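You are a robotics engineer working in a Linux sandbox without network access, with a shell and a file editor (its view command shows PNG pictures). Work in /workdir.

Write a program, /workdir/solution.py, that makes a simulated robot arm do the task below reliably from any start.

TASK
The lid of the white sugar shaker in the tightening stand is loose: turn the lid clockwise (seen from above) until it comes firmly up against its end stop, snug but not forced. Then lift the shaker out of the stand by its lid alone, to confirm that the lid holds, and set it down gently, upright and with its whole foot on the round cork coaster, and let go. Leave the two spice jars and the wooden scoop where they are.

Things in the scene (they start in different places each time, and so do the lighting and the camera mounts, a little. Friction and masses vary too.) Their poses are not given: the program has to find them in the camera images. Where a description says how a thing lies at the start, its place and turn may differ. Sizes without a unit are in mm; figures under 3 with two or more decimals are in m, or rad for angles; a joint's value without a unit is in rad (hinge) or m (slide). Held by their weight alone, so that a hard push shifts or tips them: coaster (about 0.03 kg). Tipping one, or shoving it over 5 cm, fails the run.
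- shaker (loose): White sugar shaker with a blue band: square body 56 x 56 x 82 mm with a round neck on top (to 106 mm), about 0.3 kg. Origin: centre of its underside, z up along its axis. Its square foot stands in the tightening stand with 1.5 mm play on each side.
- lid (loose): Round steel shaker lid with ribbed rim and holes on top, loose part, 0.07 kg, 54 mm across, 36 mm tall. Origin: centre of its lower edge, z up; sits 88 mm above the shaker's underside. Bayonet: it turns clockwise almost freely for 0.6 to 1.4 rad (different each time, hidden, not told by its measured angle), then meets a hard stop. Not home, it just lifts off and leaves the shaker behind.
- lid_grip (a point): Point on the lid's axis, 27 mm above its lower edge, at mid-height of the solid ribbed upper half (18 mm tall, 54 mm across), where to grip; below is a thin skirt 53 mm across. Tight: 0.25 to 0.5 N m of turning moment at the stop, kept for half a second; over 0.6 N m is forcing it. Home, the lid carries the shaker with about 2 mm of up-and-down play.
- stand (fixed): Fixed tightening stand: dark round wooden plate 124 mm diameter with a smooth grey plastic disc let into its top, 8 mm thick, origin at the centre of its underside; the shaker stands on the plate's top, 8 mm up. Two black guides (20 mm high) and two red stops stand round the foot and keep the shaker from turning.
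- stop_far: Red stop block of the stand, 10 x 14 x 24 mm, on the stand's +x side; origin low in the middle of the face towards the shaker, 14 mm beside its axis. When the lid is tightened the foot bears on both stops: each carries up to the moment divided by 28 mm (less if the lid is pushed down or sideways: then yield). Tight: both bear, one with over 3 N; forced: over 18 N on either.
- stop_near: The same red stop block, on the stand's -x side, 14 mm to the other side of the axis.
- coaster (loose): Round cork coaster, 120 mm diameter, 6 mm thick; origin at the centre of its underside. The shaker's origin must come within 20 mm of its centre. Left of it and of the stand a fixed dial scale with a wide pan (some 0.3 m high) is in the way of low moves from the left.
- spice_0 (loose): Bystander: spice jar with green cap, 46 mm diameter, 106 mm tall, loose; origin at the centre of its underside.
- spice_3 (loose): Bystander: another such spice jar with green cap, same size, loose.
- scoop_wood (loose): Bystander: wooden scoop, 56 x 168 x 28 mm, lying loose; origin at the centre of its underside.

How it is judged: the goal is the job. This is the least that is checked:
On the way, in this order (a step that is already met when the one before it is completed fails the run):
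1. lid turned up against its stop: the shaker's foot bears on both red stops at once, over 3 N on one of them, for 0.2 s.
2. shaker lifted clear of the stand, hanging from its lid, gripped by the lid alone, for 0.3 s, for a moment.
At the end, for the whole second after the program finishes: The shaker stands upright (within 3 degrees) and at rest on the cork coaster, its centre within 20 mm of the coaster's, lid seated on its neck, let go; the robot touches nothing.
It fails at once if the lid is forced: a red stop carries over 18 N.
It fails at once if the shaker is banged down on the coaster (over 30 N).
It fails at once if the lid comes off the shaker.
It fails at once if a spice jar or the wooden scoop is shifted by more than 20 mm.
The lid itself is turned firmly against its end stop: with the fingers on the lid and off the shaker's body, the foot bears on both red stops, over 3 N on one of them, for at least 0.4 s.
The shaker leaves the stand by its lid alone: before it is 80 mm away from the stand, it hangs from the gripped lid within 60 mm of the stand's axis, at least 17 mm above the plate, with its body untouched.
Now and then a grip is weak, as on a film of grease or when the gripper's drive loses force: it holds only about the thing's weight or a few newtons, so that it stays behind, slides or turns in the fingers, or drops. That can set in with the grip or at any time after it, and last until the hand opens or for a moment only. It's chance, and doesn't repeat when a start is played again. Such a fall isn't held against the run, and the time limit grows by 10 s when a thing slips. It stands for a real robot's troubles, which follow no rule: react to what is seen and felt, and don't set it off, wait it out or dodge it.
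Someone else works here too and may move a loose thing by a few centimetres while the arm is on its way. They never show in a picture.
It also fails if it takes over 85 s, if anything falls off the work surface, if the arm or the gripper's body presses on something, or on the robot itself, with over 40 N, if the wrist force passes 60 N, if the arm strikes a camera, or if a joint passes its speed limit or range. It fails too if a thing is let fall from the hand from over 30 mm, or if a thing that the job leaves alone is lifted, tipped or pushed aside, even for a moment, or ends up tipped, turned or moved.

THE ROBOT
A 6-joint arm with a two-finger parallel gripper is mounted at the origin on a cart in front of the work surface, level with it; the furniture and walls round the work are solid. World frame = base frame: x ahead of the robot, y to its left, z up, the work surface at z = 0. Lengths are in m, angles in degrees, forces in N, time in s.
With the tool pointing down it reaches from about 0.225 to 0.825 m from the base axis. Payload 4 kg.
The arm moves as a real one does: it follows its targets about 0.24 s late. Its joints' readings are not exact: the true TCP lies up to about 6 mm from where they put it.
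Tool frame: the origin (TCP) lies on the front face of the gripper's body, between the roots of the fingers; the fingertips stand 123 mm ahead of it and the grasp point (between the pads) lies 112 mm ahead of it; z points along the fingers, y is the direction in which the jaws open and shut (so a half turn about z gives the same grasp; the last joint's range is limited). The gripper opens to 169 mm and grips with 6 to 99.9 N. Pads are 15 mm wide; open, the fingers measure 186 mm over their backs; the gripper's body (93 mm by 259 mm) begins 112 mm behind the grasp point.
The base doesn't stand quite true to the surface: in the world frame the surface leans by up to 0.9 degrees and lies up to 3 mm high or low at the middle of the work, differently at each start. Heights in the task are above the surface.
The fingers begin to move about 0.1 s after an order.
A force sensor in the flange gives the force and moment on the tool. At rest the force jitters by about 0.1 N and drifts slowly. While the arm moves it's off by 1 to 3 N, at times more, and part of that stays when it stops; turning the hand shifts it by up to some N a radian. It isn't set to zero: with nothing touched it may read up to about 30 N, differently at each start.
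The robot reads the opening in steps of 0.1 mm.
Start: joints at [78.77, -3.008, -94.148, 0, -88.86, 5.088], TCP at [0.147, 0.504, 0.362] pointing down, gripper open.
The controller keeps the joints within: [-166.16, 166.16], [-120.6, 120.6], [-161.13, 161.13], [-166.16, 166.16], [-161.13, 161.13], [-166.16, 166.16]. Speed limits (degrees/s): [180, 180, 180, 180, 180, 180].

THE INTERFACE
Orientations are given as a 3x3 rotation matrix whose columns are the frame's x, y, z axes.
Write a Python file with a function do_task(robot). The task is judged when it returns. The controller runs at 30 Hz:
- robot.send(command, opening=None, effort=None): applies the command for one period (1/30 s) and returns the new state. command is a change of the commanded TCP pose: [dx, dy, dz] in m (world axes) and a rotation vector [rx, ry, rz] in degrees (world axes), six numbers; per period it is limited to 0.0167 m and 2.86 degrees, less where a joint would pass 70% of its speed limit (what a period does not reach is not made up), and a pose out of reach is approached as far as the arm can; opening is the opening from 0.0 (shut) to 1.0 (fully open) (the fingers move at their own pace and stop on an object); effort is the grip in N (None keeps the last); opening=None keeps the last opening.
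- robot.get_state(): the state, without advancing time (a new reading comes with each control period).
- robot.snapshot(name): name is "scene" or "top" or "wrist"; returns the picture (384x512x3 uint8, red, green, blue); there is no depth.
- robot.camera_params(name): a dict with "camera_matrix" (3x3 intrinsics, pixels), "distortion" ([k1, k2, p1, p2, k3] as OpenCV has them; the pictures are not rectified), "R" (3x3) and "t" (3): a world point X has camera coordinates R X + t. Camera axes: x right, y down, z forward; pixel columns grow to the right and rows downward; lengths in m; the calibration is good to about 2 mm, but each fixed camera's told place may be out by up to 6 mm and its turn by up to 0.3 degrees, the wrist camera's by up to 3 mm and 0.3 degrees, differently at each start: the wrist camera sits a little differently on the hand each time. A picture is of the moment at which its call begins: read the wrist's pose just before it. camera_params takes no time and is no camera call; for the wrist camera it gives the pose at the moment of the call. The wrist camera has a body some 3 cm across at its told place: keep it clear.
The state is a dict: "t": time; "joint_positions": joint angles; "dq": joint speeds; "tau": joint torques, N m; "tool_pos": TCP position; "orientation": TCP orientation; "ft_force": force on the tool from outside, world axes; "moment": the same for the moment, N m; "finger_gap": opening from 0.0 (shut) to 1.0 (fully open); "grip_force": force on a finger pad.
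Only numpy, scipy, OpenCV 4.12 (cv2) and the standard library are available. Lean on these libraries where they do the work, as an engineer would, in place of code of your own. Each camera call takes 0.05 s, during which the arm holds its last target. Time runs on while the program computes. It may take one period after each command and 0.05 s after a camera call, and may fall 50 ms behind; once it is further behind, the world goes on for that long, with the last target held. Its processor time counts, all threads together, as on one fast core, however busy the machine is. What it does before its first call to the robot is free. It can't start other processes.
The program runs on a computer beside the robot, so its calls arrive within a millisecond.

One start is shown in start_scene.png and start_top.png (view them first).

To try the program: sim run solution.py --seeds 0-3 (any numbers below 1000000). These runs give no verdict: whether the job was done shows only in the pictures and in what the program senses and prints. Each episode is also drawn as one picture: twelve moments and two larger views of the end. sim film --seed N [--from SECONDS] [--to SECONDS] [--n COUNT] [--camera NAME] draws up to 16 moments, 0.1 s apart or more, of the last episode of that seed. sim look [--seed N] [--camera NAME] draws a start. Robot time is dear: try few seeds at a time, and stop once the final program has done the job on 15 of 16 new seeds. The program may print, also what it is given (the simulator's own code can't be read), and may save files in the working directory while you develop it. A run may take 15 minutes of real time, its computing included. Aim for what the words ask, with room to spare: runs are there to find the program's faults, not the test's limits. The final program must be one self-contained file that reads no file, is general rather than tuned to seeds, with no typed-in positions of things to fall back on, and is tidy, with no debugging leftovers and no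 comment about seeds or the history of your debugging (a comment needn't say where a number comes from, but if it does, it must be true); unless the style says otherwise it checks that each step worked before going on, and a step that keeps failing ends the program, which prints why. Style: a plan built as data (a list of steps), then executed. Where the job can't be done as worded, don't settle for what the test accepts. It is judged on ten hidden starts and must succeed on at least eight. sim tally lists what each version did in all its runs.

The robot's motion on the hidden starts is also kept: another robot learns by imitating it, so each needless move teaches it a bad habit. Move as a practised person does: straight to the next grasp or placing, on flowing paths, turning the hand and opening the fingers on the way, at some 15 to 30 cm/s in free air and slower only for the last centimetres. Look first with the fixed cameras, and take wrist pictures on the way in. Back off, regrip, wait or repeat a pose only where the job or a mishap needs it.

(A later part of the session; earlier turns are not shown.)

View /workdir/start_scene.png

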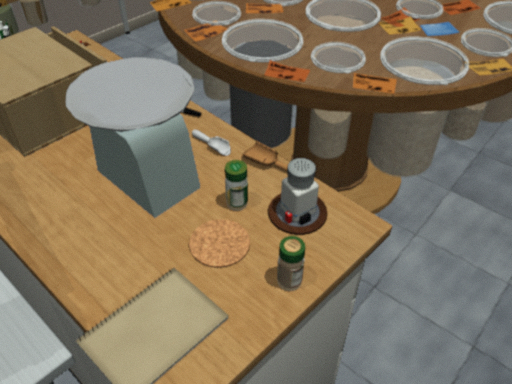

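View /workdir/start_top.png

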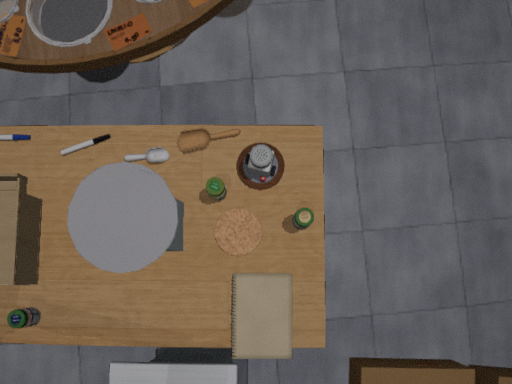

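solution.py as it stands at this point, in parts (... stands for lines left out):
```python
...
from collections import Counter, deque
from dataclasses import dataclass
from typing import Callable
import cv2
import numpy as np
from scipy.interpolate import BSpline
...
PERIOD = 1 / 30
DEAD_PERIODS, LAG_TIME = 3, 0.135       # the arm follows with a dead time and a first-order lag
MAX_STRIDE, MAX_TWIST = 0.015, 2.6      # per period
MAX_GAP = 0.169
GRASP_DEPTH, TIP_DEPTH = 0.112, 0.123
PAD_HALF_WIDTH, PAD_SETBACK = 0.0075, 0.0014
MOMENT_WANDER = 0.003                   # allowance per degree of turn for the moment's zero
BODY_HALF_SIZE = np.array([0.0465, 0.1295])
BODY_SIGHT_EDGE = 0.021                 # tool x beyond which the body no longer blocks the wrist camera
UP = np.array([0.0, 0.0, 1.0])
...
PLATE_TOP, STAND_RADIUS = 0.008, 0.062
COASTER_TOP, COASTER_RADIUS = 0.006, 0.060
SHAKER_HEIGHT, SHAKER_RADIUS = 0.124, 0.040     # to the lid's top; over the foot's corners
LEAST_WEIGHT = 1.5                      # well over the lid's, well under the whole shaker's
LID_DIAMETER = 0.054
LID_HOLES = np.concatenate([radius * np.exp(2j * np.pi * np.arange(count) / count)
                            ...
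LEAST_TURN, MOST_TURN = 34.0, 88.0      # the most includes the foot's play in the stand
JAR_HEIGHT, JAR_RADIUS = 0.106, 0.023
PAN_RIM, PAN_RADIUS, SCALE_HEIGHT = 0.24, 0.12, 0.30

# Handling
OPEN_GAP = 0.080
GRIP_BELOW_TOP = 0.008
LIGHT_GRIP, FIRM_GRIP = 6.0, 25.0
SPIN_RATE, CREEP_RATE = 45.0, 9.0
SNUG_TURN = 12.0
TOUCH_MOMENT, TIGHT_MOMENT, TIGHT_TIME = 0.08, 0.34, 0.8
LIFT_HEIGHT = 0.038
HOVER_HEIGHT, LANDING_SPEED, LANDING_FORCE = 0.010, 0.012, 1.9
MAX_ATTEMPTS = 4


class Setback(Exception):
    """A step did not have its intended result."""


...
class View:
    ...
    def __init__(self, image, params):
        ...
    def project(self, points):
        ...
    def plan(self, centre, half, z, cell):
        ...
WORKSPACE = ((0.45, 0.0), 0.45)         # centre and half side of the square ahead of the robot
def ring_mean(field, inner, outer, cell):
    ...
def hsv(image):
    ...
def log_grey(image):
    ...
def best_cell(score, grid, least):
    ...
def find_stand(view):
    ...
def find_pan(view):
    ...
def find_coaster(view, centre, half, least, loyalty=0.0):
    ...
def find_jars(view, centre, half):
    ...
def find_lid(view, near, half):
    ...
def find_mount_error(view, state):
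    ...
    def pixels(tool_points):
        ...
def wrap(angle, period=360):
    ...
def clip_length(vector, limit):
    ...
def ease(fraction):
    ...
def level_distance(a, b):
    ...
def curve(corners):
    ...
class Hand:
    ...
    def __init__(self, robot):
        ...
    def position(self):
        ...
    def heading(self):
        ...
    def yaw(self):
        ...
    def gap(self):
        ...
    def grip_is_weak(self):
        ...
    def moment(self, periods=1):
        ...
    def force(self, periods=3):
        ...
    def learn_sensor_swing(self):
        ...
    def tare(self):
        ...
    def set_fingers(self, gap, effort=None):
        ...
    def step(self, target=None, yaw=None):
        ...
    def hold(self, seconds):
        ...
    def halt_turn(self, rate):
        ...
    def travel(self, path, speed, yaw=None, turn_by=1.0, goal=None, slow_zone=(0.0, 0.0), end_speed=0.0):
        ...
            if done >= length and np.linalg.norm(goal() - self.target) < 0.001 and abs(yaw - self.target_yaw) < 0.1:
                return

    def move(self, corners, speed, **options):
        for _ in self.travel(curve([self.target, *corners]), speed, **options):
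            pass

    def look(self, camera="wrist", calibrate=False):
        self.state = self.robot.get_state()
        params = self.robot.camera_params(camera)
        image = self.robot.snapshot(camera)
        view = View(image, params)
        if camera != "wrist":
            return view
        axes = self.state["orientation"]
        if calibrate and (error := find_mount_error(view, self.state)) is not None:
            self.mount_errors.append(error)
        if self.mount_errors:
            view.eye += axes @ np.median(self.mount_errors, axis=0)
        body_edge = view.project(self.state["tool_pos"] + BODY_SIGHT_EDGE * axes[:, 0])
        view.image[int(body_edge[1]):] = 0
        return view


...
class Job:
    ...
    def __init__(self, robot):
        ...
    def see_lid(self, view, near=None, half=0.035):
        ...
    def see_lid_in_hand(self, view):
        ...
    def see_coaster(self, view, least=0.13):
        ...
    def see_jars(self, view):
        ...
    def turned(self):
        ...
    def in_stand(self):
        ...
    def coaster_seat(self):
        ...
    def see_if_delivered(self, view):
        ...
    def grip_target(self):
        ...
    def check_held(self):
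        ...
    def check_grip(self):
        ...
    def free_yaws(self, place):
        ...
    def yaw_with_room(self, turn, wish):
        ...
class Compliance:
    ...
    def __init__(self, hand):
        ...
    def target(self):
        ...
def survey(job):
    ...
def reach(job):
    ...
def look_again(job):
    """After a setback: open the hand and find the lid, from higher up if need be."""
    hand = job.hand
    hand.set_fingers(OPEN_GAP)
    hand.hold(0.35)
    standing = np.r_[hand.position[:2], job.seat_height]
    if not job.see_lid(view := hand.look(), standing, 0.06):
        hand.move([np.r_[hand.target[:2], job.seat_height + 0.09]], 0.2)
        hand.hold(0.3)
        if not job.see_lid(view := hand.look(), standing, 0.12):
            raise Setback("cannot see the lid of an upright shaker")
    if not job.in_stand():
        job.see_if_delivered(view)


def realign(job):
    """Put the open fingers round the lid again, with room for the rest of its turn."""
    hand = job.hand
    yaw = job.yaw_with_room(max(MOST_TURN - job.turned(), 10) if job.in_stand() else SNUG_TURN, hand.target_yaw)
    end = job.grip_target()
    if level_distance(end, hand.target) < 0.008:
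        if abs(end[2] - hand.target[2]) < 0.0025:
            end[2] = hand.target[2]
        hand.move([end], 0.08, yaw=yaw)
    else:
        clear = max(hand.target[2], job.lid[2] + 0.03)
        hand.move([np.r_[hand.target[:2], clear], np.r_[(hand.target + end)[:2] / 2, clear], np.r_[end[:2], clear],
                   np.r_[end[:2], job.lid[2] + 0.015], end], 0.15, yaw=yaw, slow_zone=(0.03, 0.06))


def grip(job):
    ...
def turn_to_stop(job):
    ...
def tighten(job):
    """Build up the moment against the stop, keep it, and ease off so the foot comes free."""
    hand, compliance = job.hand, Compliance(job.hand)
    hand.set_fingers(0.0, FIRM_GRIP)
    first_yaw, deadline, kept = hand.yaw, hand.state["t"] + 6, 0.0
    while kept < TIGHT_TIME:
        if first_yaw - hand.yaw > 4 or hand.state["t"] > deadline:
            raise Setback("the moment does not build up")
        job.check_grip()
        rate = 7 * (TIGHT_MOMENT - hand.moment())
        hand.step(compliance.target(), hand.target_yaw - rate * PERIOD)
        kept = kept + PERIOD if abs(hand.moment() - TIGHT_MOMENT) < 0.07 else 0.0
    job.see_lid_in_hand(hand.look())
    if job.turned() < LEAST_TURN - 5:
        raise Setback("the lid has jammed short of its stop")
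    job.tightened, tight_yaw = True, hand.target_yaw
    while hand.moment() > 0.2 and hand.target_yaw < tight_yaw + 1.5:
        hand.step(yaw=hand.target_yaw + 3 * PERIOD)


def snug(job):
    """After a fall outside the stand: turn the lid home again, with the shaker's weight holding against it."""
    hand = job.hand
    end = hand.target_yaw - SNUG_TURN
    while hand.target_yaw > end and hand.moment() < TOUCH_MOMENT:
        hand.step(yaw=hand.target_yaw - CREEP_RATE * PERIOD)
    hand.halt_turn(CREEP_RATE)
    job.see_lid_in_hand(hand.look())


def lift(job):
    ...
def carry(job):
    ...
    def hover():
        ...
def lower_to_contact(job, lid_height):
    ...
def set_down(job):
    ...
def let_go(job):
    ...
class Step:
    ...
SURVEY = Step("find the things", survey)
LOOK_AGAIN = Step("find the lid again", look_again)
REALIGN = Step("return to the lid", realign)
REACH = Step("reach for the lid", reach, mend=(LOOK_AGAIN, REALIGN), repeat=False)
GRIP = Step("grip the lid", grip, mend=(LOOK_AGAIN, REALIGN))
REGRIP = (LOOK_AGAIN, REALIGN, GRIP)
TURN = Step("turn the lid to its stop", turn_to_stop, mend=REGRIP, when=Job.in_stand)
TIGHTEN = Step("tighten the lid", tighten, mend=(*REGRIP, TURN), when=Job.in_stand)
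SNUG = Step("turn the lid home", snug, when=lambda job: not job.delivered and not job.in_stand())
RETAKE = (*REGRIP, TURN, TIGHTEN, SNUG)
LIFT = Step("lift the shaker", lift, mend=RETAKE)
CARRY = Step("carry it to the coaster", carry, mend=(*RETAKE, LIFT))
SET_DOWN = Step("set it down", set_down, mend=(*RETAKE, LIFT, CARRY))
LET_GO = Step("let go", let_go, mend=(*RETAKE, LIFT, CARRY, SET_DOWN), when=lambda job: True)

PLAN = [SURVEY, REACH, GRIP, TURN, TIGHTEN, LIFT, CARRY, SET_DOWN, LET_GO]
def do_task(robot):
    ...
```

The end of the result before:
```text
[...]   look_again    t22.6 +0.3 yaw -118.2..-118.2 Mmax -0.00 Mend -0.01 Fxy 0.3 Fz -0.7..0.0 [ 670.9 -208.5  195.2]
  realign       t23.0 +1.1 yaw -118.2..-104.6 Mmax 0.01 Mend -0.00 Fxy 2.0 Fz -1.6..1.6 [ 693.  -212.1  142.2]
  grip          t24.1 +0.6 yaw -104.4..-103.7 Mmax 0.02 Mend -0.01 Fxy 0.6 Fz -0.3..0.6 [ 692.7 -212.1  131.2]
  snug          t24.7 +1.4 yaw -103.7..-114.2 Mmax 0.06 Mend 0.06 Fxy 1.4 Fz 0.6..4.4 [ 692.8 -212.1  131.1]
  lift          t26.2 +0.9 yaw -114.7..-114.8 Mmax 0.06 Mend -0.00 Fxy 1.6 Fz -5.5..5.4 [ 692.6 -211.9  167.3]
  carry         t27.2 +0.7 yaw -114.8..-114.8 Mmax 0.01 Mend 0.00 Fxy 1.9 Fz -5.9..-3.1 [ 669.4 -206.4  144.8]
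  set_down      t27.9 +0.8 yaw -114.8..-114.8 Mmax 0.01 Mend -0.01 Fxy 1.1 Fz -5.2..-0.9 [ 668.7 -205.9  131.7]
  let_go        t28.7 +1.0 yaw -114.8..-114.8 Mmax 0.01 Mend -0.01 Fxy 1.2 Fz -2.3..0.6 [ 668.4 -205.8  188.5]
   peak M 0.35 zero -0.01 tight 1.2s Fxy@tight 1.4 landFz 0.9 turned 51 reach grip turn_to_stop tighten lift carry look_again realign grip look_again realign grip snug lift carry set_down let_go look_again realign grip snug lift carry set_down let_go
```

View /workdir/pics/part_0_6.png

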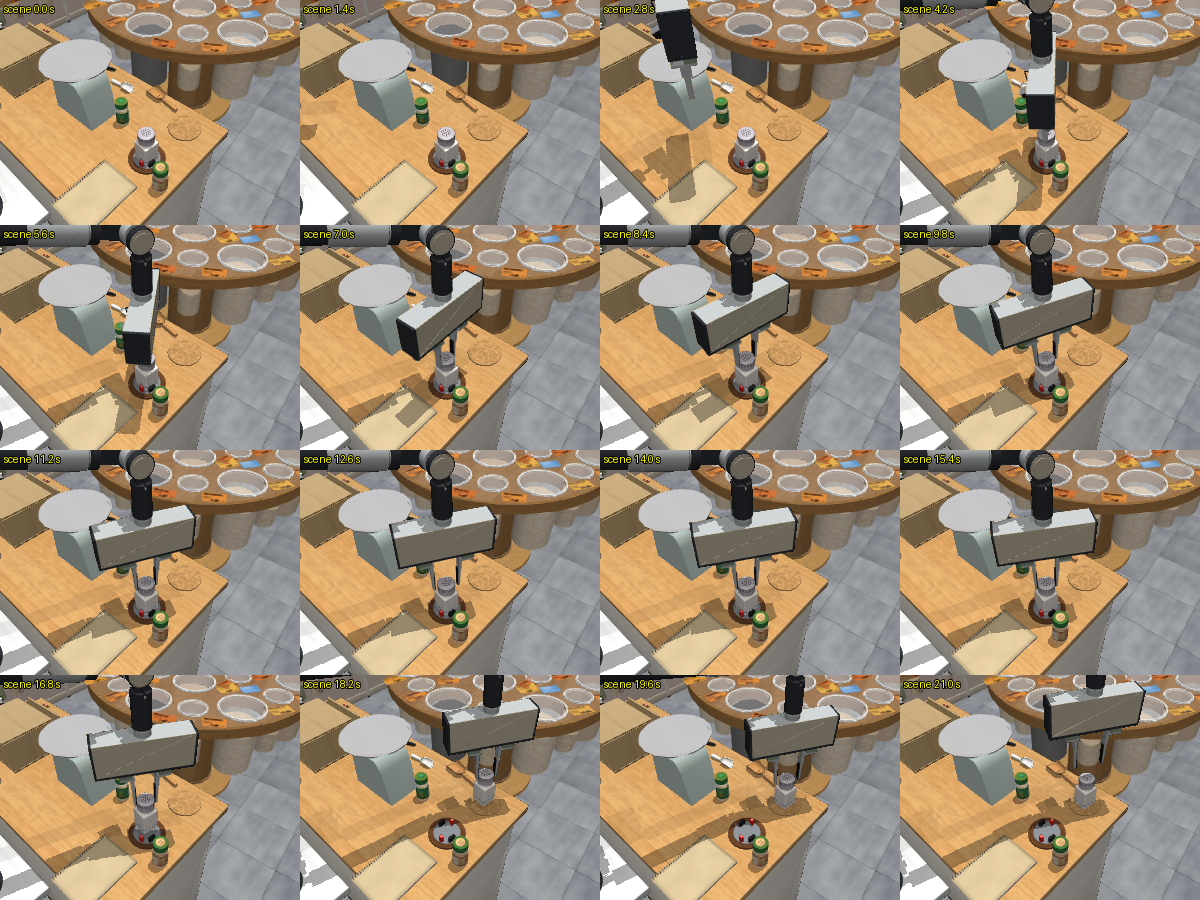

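```bash
cd /workdir; sim film --seed 16 --from 15.4 --to 18 --n 8; sim film --seed 18 --from 11.8 --to 24 --n 16; python3 rep.py 4 e 0,3 | grep -E "lid|==|let_go|look_a"
```

View /workdir/pics/film_41_16.png

```text
picture: /workdir/pics/part_1_16.png
picture: /workdir/pics/part_2_18.png
== 0 stand [ 489.1 -183.7] final off 1.6 T 23.3
    reach 3.1 lid None
    reach 3.5 lid ('[ 489.2 -182.2  129.9]', '[   3.6    0.6 -130.9]', '80.1')
    reach 3.8 lid ('[ 489.2 -182.7  131.6]', '[  0.6   1.  -62.8]', '80.1')
    grip 4.7 lid ('[ 489.1 -183.7  133. ]', '[-0.4 -2.   8.9]', '80.0')
    turn_to_stop 7.2 lid ('[ 488.6 -183.5  133.5]', '[-0.1 -1.5 10.6]', '79.6')
    turn_to_stop 8.8 lid ('[ 488.8 -183.5  134.5]', '[-0.5 -1.5 10.8]', '79.5')
    tighten 11.0 lid ('[ 488.7 -183.2  134.2]', '[-0.6 -1.2 10.5]', '79.9')
    lift 12.4 lid None
    look_again 12.8 lid ('[ 487.4 -188.3  133.4]', '[ -2.   -6.1 -28.1]', '102.3')
    grip 13.7 lid ('[ 487.2 -188.7  133.2]', '[-0.3 -0.7  6. ]', '96.1')
    turn_to_stop 15.2 lid ('[ 486.7 -188.5  133.2]', '[-0.1 -0.4  7.5]', '95.5')
    tighten 18.0 lid ('[ 487.  -188.1  134.7]', '[-0.5 -0.6  8. ]', '95.9')
    lift 19.4 lid ('[ 487.8 -188.5  170.7]', '[-0.4 -0.5  7.9]', '95.8')
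    carry 20.1 lid ('[ 535.1 -221.8  172.9]', '[-0.4 -0.6  7.9]', '95.8')
    carry 20.4 lid ('[ 575.7 -246.6  172.9]', '[-0.4 -0.5  7.8]', '95.8')
    carry 20.8 lid ('[ 627.4 -265.9  169.6]', '[-0.5 -0.6  7.9]', '95.8')
    carry 21.0 lid ('[ 647.  -278.8  155.5]', '[-0.4 -0.6  7.8]', '95.8')
    let_go 23.3 lid ('[ 653.3 -287.   132.4]', '[  0.2   0.  -54.7]', '96.5')
    let_go 23.3 coaster [ 652. -288.] 0.31
== 1 stand [ 441.2 -177.4] final off 0.4 T 29.8
    reach 3.0 lid None
    reach 3.4 lid ('[ 441.7 -176.9  135.9]', '[   1.6   -3.5 -127.1]', '86.5')
    reach 3.7 lid ('[ 441.4 -177.   135. ]', '[ -0.2   0.5 -64.1]', '87.2')
    grip 4.6 lid ('[ 441.2 -177.4  135.6]', '[-0.9 -2.4  7.8]', '86.7')
    turn_to_stop 7.5 lid ('[ 440.9 -177.2  136.2]', '[-0.3 -1.2  9.6]', '86.6')
    tighten 9.4 lid ('[ 441.1 -177.2  137. ]', '[-0.5 -1.2  9.7]', '86.8')
    lift 10.9 lid ('[ 441.5 -177.4  173.6]', '[-0.5 -1.2  9.8]', '86.6')
    carry 11.7 lid ('[ 508.8 -193.4  176. ]', '[-0.5 -1.3  9.9]', '86.6')
    carry 11.9 lid ('[ 559.9 -203.8  176.1]', '[-0.5 -1.2  9.8]', '86.6')
    carry 12.2 lid ('[ 621.9 -207.2  140.2]', '[ -3.3  -0.2 -24.7]', '89.0')
    look_again 12.7 lid None
    look_again 13.9 lid ('[ 583.1 -210.1  125.1]', '[-88.1  -2.6 -98.8]', '117.5')
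    look_again 13.9 coaster [ 668. -206.] 0.59
    grip 16.0 lid ('[ 583.8 -213.1  136.4]', '[ 0.8 -3.2 17.1]', '117.9')
    look_again 16.4 lid ('[ 583.8 -213.3  136.4]', '[ 0.8 -3.3 18.5]', '117.8')
    look_again 16.4 coaster [ 670. -208.] 0.32
    grip 16.9 lid ('[ 583.9 -213.2  136.3]', '[ 0.6 -0.5 10.7]', '117.9')
    snug 18.7 lid ('[ 581.9 -211.8  136.8]', '[-1.8  1.4  8.6]', '117.3')
    lift 19.7 lid ('[ 582.1 -211.6  173.2]', '[-1.6  1.7  8.3]', '117.5')
    carry 19.8 lid ('[ 582.1 -211.5  173.7]', '[-1.6  1.7  8.3]', '117.5')
    carry 20.2 lid ('[ 597.4 -213.5  176.4]', '[-1.6  1.7  8.4]', '117.6')
    carry 20.5 lid ('[ 642.3 -210.2  174.7]', '[-1.6  1.7  8.3]', '117.5')
    carry 20.7 lid ('[ 663.7 -208.6  161.2]', '[-1.6  1.7  8.3]', '117.5')
    let_go 22.6 lid ('[ 692.6 -212.   138.7]', '[ 21.4  -3.3 -51. ]', '100.6')
    let_go 22.6 coaster [ 668. -206.] 0.45
    look_again 22.9 lid ('[ 692.6 -212.   138.4]', '[ 21.7  -3.4 -56.8]', '100.6')
    look_again 22.9 coaster [ 668. -206.] 0.45
    grip 24.4 lid ('[ 692.4 -212.5  138.1]', '[-0.3 -0.5  5.4]', '86.3')
    snug 26.1 lid ('[ 692.4 -212.4  138.1]', '[-0.4 -0.4  7. ]', '86.3')
    lift 27.1 lid ('[ 692.3 -212.2  174. ]', '[-0.3 -0.3  6.7]', '86.2')
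    carry 27.2 lid ('[ 692.3 -212.2  174.6]', '[-0.3 -0.3  6.7]', '86.2')
    carry 27.5 lid ('[ 681.8 -209.8  176.4]', '[-0.4 -0.3  6.9]', '86.2')
    carry 27.8 lid ('[ 669.4 -206.8  157.3]', '[-0.3 -0.3  6.6]', '86.2')
    let_go 29.8 lid ('[ 668.3 -205.7  138.2]', '[ -0.1   0.  -50.4]', '86.2')
    let_go 29.8 coaster [ 668. -206.] 0.32
```

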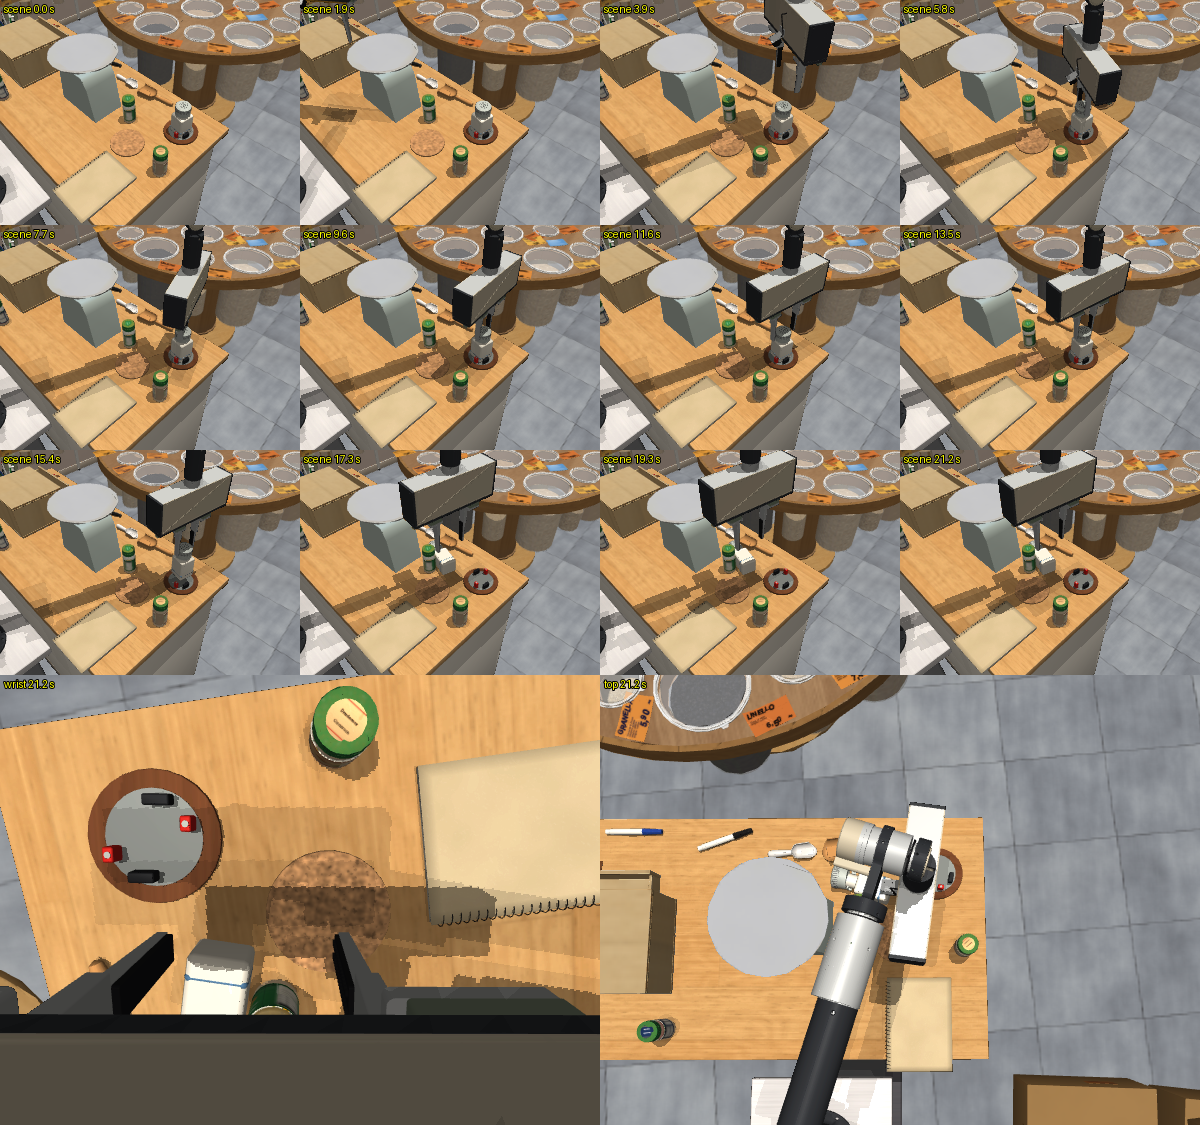

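View /workdir/pics/part_2_18.png

```bash
cd /workdir; python3 - <<'E'
import pickle,glob,numpy as np
np.set_printoptions(precision=1,suppress=True,linewidth=200)
F=sorted(glob.glob('/workdir/d/r_*.pkl'))
for l in pickle.load(open(F[-1],'rb'))['log']:
  if 20.8<l['s']['t']<21.8: print(l['n'],'%.2f'%l['s']['t'],l['tg']*1e3,l['pos']*1e3,l['F'],l['s']['grip_force'])
for l in pickle.load(open(F[-2],'rb'))['log'][::3]:
  if 5<l['s']['t']<5.6 or 15.9<l['s']['t']<18: print(l['n'],'%.2f'%l['s']['t'],l['F'],l['s']['grip_force'])
E
```

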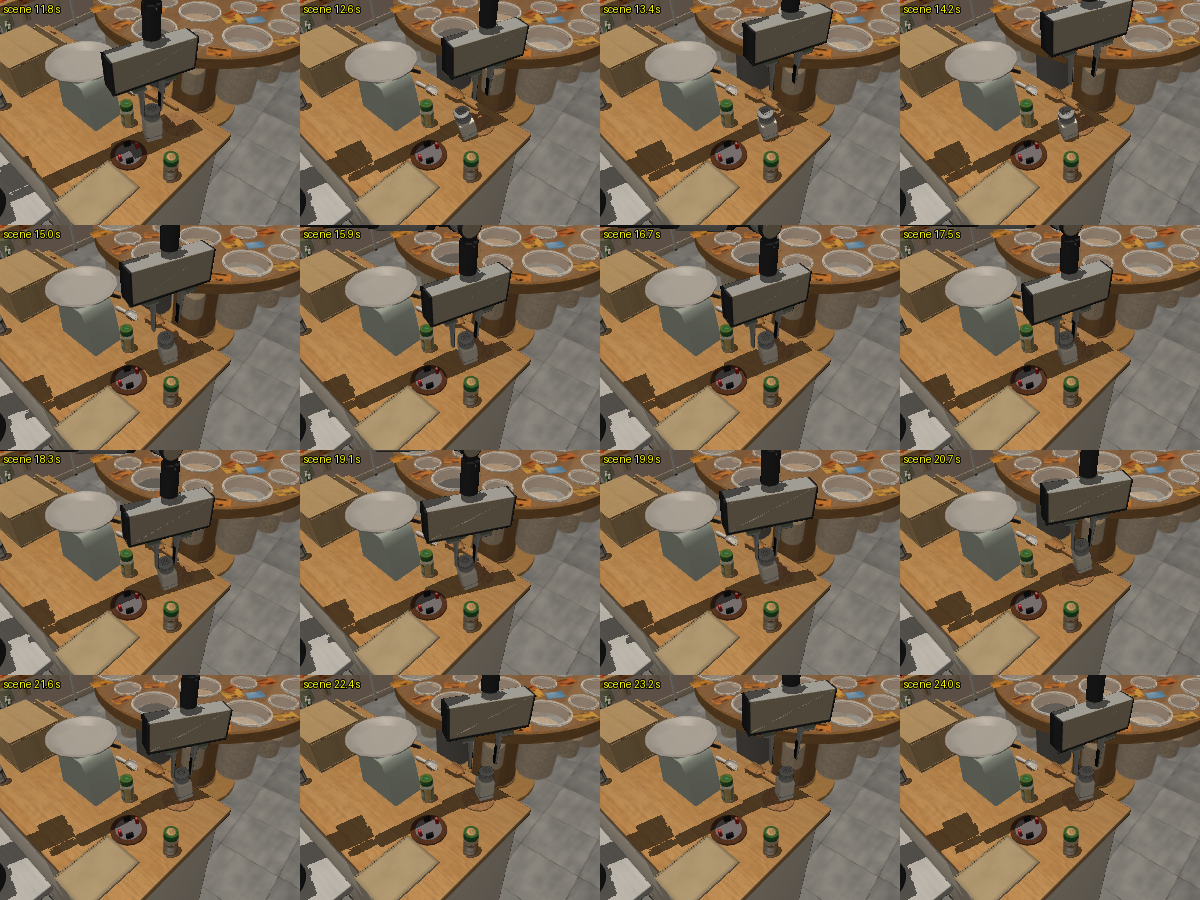

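```text
carry 20.82 [ 670.4 -208.5  136.9] [ 668.1 -210.1  147.1] [ 1.3 -0.2 -4.6] 24.466386428739497
carry 20.85 [ 670.  -208.1  136.9] [ 668.9 -210.   145.2] [ 0.4  0.1 -4.7] 24.46092337540904
carry 20.88 [ 669.7 -207.8  136.9] [ 669.6 -210.   143.8] [-0.2 -0.3 -4.8] 24.457320924884698
set_down 20.92 [ 669.7 -207.8  136.5] [ 670.3 -209.9  142.8] [-0.  -0.2 -4.3] 24.46073214578064
set_down 20.95 [ 669.7 -207.8  136.1] [ 671.  -209.9  142.2] [ 0.1  0.4 -4.2] 24.460857499379927
set_down 20.98 [ 669.7 -207.8  135.7] [ 671.6 -209.8  141.8] [-0.8 -0.3 -4.7] 24.461788962325954
set_down 21.02 [ 669.7 -207.8  135.3] [ 672.1 -209.7  141.5] [-0.  -0.2 -3.9] 24.474214357251185
set_down 21.05 [ 669.7 -207.8  134.9] [ 672.4 -209.6  141.1] [-0.1  0.2 -4.2] 24.476269064798544
set_down 21.08 [ 669.7 -207.8  134.5] [ 672.4 -209.5  140.4] [ 0.4  0.5 -4.1] 24.474144994546805
set_down 21.12 [ 669.7 -207.8  134.1] [ 672.3 -209.3  139.7] [ 0.3 -0.2 -4. ] 24.47177307900347
set_down 21.15 [ 669.7 -207.8  133.7] [ 672.2 -209.2  138.9] [-0.2 -0.5 -3.7] 24.468418484029826
set_down 21.18 [ 669.7 -207.8  133.3] [ 672.  -209.1  138.2] [-0.2 -0.3 -3.8] 24.46483323457869
set_down 21.22 [ 669.7 -207.8  132.9] [ 671.8 -209.   137.5] [-0.4 -0.4 -4.2] 24.460658138868894
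set_down 21.25 [ 669.7 -207.8  132.5] [ 671.7 -208.9  136.8] [-0.2 -0.3 -3.4] 24.45992072996887
set_down 21.28 [ 669.7 -207.8  132.1] [ 671.6 -208.9  136.2] [-0.1  0.5 -2.2] 24.529127154964954
set_down 21.32 [ 669.7 -207.8  131.7] [ 671.6 -208.9  135.8] [ 0.4  0.6 -1.4] 24.539605651953025
set_down 21.35 [ 669.7 -207.8  131.3] [ 671.7 -208.8  135.5] [ 0.5  0.1 -1.1] 24.543780713283923
set_down 21.38 [ 669.7 -207.8  132.9] [ 671.7 -208.8  135.1] [ 0.3 -0.5 -1.2] 24.55771158773132
set_down 21.42 [ 669.7 -207.8  132.9] [ 671.7 -208.8  134.7] [ 0.8 -0.5 -1.1] 24.617150725407555
set_down 21.45 [ 669.7 -207.8  132.9] [ 671.7 -208.8  134.5] [ 0.8 -0.6 -0.7] 24.6496636894517
set_down 21.48 [ 669.7 -207.8  132.9] [ 671.8 -208.8  134.4] [ 0.9 -0.3 -0.3] 24.659532118648713
let_go 21.52 [ 669.7 -207.8  132.9] [ 671.8 -208.8  134.3] [ 0.6 -0.5  0.1] 24.66039029366584
let_go 21.55 [ 669.7 -207.8  132.9] [ 671.7 -208.8  134.2] [ 0.6  0.  -0.1] 24.66269959963938
let_go 21.58 [ 669.7 -207.8  132.9] [ 671.6 -208.8  134.2] [ 0.7 -0.1 -0.1] 24.66392580934553
let_go 21.62 [ 669.7 -207.8  132.9] [ 671.5 -208.8  134. ] [-0.3  0.   0.3] 0.04575387723562585
let_go 21.65 [ 669.7 -207.8  132.9] [ 671.5 -208.8  133.9] [ 0.5 -0.2 -0. ] 0.2983776020983697
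let_go 21.68 [ 669.7 -207.8  132.9] [ 671.4 -208.8  133.8] [ 0.4 -0.3 -0.2] 0.25677767971899357
let_go 21.72 [ 669.7 -207.8  133.4] [ 671.4 -208.8  133.7] [ 0.5 -0.5 -0.1] 0.3495634232763223
let_go 21.75 [ 669.7 -207.8  134.7] [ 671.3 -208.7  133.6] [ 0.8 -0.2 -0.3] 0.3478176646854081
let_go 21.78 [ 669.7 -207.8  136.6] [ 671.3 -208.7  133.5] [ 1.2 -0.9 -0.1] 0.409226437657253
grip 5.03 [-0.1  0.1  0.8] 5.99965449297315
turn_to_stop 5.13 [-0.2  0.1  0.7] 6.000074170311791
turn_to_stop 5.23 [ 0.1  0.  -0.1] 2.6005949650425464
turn_to_stop 5.33 [-0.1  0.3  0.2] 2.204431715217652
turn_to_stop 5.43 [0.1 0.5 0.7] 2.1974892469734186
look_again 5.53 [0.3 0.6 0.2] 2.1976404413362616
grip 15.98 [-0.3  0.   0.3] 0.0
snug 16.08 [-0.4 -0.1  1. ] 6.004351233710437
snug 16.18 [-0.6  0.   1.2] 6.003472108539859
snug 16.28 [-0.7  0.3  0.6] 4.08060444999137
snug 16.38 [-0.1  0.3  0.8] 4.052097258442586
snug 16.48 [ 0.4 -0.1  0.3] 4.051716698741075
snug 16.58 [-0.4  0.3  0.1] 4.03196838175063
snug 16.68 [0.1 0.3 0.5] 4.051352513561142
snug 16.78 [ 0.3 -0.   0.2] 4.052251820830861
snug 16.88 [-0.2 -0.1  0.3] 4.05178631284798
snug 16.98 [0.1 0.3 0.4] 4.052126274109469
snug 17.08 [-0.3  0.3  0.5] 4.0521518240711885
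snug 17.18 [-0.2  0.2  0.1] 4.051936917967396
snug 17.28 [-0.   0.3  0.3] 4.051623505074531
snug 17.38 [-0.   0.2 -0.2] 4.051940260687843
lift 17.53 [-0.2  0.1  0. ] 4.0518520821933635
lift 17.68 [-0.4  0.6  0.2] 4.051714192901272
lift 17.78 [-0.1  0.4  0.2] 4.052040895912796
look_again 17.93 [-0.6  0.5  0.1] 4.052098657703027
```

```bash
cd /workdir; python3 - <<'E'
s=open('solution.py').read()
def rep(a,b):
    global s
    assert s.count(a)==1,a
    s=s.replace(a,b)
def block(a,b,new):
    global s
    i=s.index(a);j=s.index(b,i);s=s[:i]+new+s[j:]
rep("SNUG_TURN = 12.0","SNUG_TURN, SNUG_RATE = 30.0, 18.0")
rep("MAX_ATTEMPTS = 4","MAX_ATTEMPTS = 5")
block('    end = hand.target_yaw - SNUG_TURN','    job.see_lid_in_hand(hand.look())\n\n\ndef lift','''    end = max(hand.target_yaw - SNUG_TURN, job.free_yaws(job.lid)[0])
    while hand.target_yaw > end and hand.moment(2) < TOUCH_MOMENT:
        job.check_grip()
        hand.step(yaw=hand.target_yaw - SNUG_RATE * PERIOD)
    hand.halt_turn(SNUG_RATE)
''')
rep('snug, when=','snug, mend=REGRIP, when=')
rep('''        hand.move([np.r_[hand.target[:2], job.seat_height + 0.09]], 0.2)
        hand.hold(0.3)
        if not job.see_lid(view := hand.look(), standing, 0.12):''','''        standing[:2] = (standing[:2] + job.lid[:2]) / 2
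        height = max(job.seat_height + 0.08, hand.target[2] + 0.03)
        hand.move([np.r_[hand.target[:2], height], np.r_[standing[:2], height]], 0.2)
        hand.hold(0.3)
        if not job.see_lid(view := hand.look(), standing, 0.12):''')
rep("        hand.move([end], 0.08, yaw=yaw)\n","        hand.glide(end, yaw)\n")
rep('''    def look(self''','''    def glide(self, end, yaw):
        """A short straight move with any turn, paced by whichever takes longer."""
        start, first_yaw = self.target, self.target_yaw
        seconds = max(np.linalg.norm(end - start) / 0.06, abs(yaw - first_yaw) / SPIN_RATE)
        for share in ease(np.linspace(0, 1, int(seconds / PERIOD) + 2)[1:]):
            self.step(start + share * (end - start), first_yaw + share * (yaw - first_yaw))

    def look(self''')
open('solution.py','w').write(s)
E
mkdir -p lk; for s in $(seq 100 159); do p=$(sim look --seed $s --camera top | awk '{print $2}'); mv $p lk/$s.png; done
cat > a12.py <<'E'
import pickle,glob
import solution as S
from solution import *
np.set_printoptions(precision=3,suppress=True,linewidth=200)
sc=[];bc=S.best_cell
def b(score,grid,l): sc.append(round(float(score.max()),2)); return bc(score,grid,l)
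S.best_cell=b
p=pickle.load(open(sorted(glob.glob('d/s_*.pkl'))[0],'rb'))['top_p'];T=[];A=[]
for f in sorted(glob.glob('lk/*.png')):
    v=View(cv2.imread(f)[...,::-1],p);sc.clear()
    r=[find_stand(v),find_pan(v),find_coaster(v,*WORKSPACE,.3)];J=find_jars(v,(r[0]+r[2])/2,.25);A.append(sc[:3]+[len(J)])
    im=v.image.copy()
    for q in r+J: cv2.drawMarker(im,tuple(v.project(q).round().astype(int)),(0,0,255),0,14,1)
    T.append(im[110:300,110:340])
A=np.array(A);print(A.min(0),A.max(0))
cv2.imwrite('d/o.png',np.vstack([np.hstack(T[i:i+8]) for i in range(0,56,8)])[...,::-1])
for f in sorted(glob.glob('d/r_*.pkl'))[-18:]:
    d=pickle.load(open(f,'rb'));n,c,t,im,K,dist,Rm,eye=d['pics'][0]
    v=View(im,dict(camera_matrix=K,distortion=dist,R=Rm,t=-Rm@eye));J=find_jars(v,(find_stand(v)+d['ev'][0][3])/2,.25)
    C=np.array([l['pos'] for l in d['log'] if l['n']=='carry'])
    print([round(1e3*level_distance(a,b)) for a,b in zip(J,d['jars'])],[round(1e3*level_distance(C,a).min()) for a in J])
E
python3 a12.py
```

View /workdir/d/o.png

```text
[0.61 0.72 0.45 2.  ] [0.9  0.82 0.83 2.  ]
[5, 18] [130, 139]
[2, 12] [122, 117]
[4, 2] [99, 144]
[4, 71] [118, 175]
[9, 0] [127, 113]
[7, 5] [163, 113]
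[5, 18] [130, 139]
[4, 5] [103, 163]
[4, 71] [119, 175]
[8, 20] [102, 151]
[8, 11] [122, 127]
[9, 5] [176, 134]
[5, 14] [150, 123]
[14, 5] [136, 128]
[15, 16] [114, 119]
[8, 2] [152, 131]
[6, 7] [139, 117]
[12, 12] [125, 144]
```

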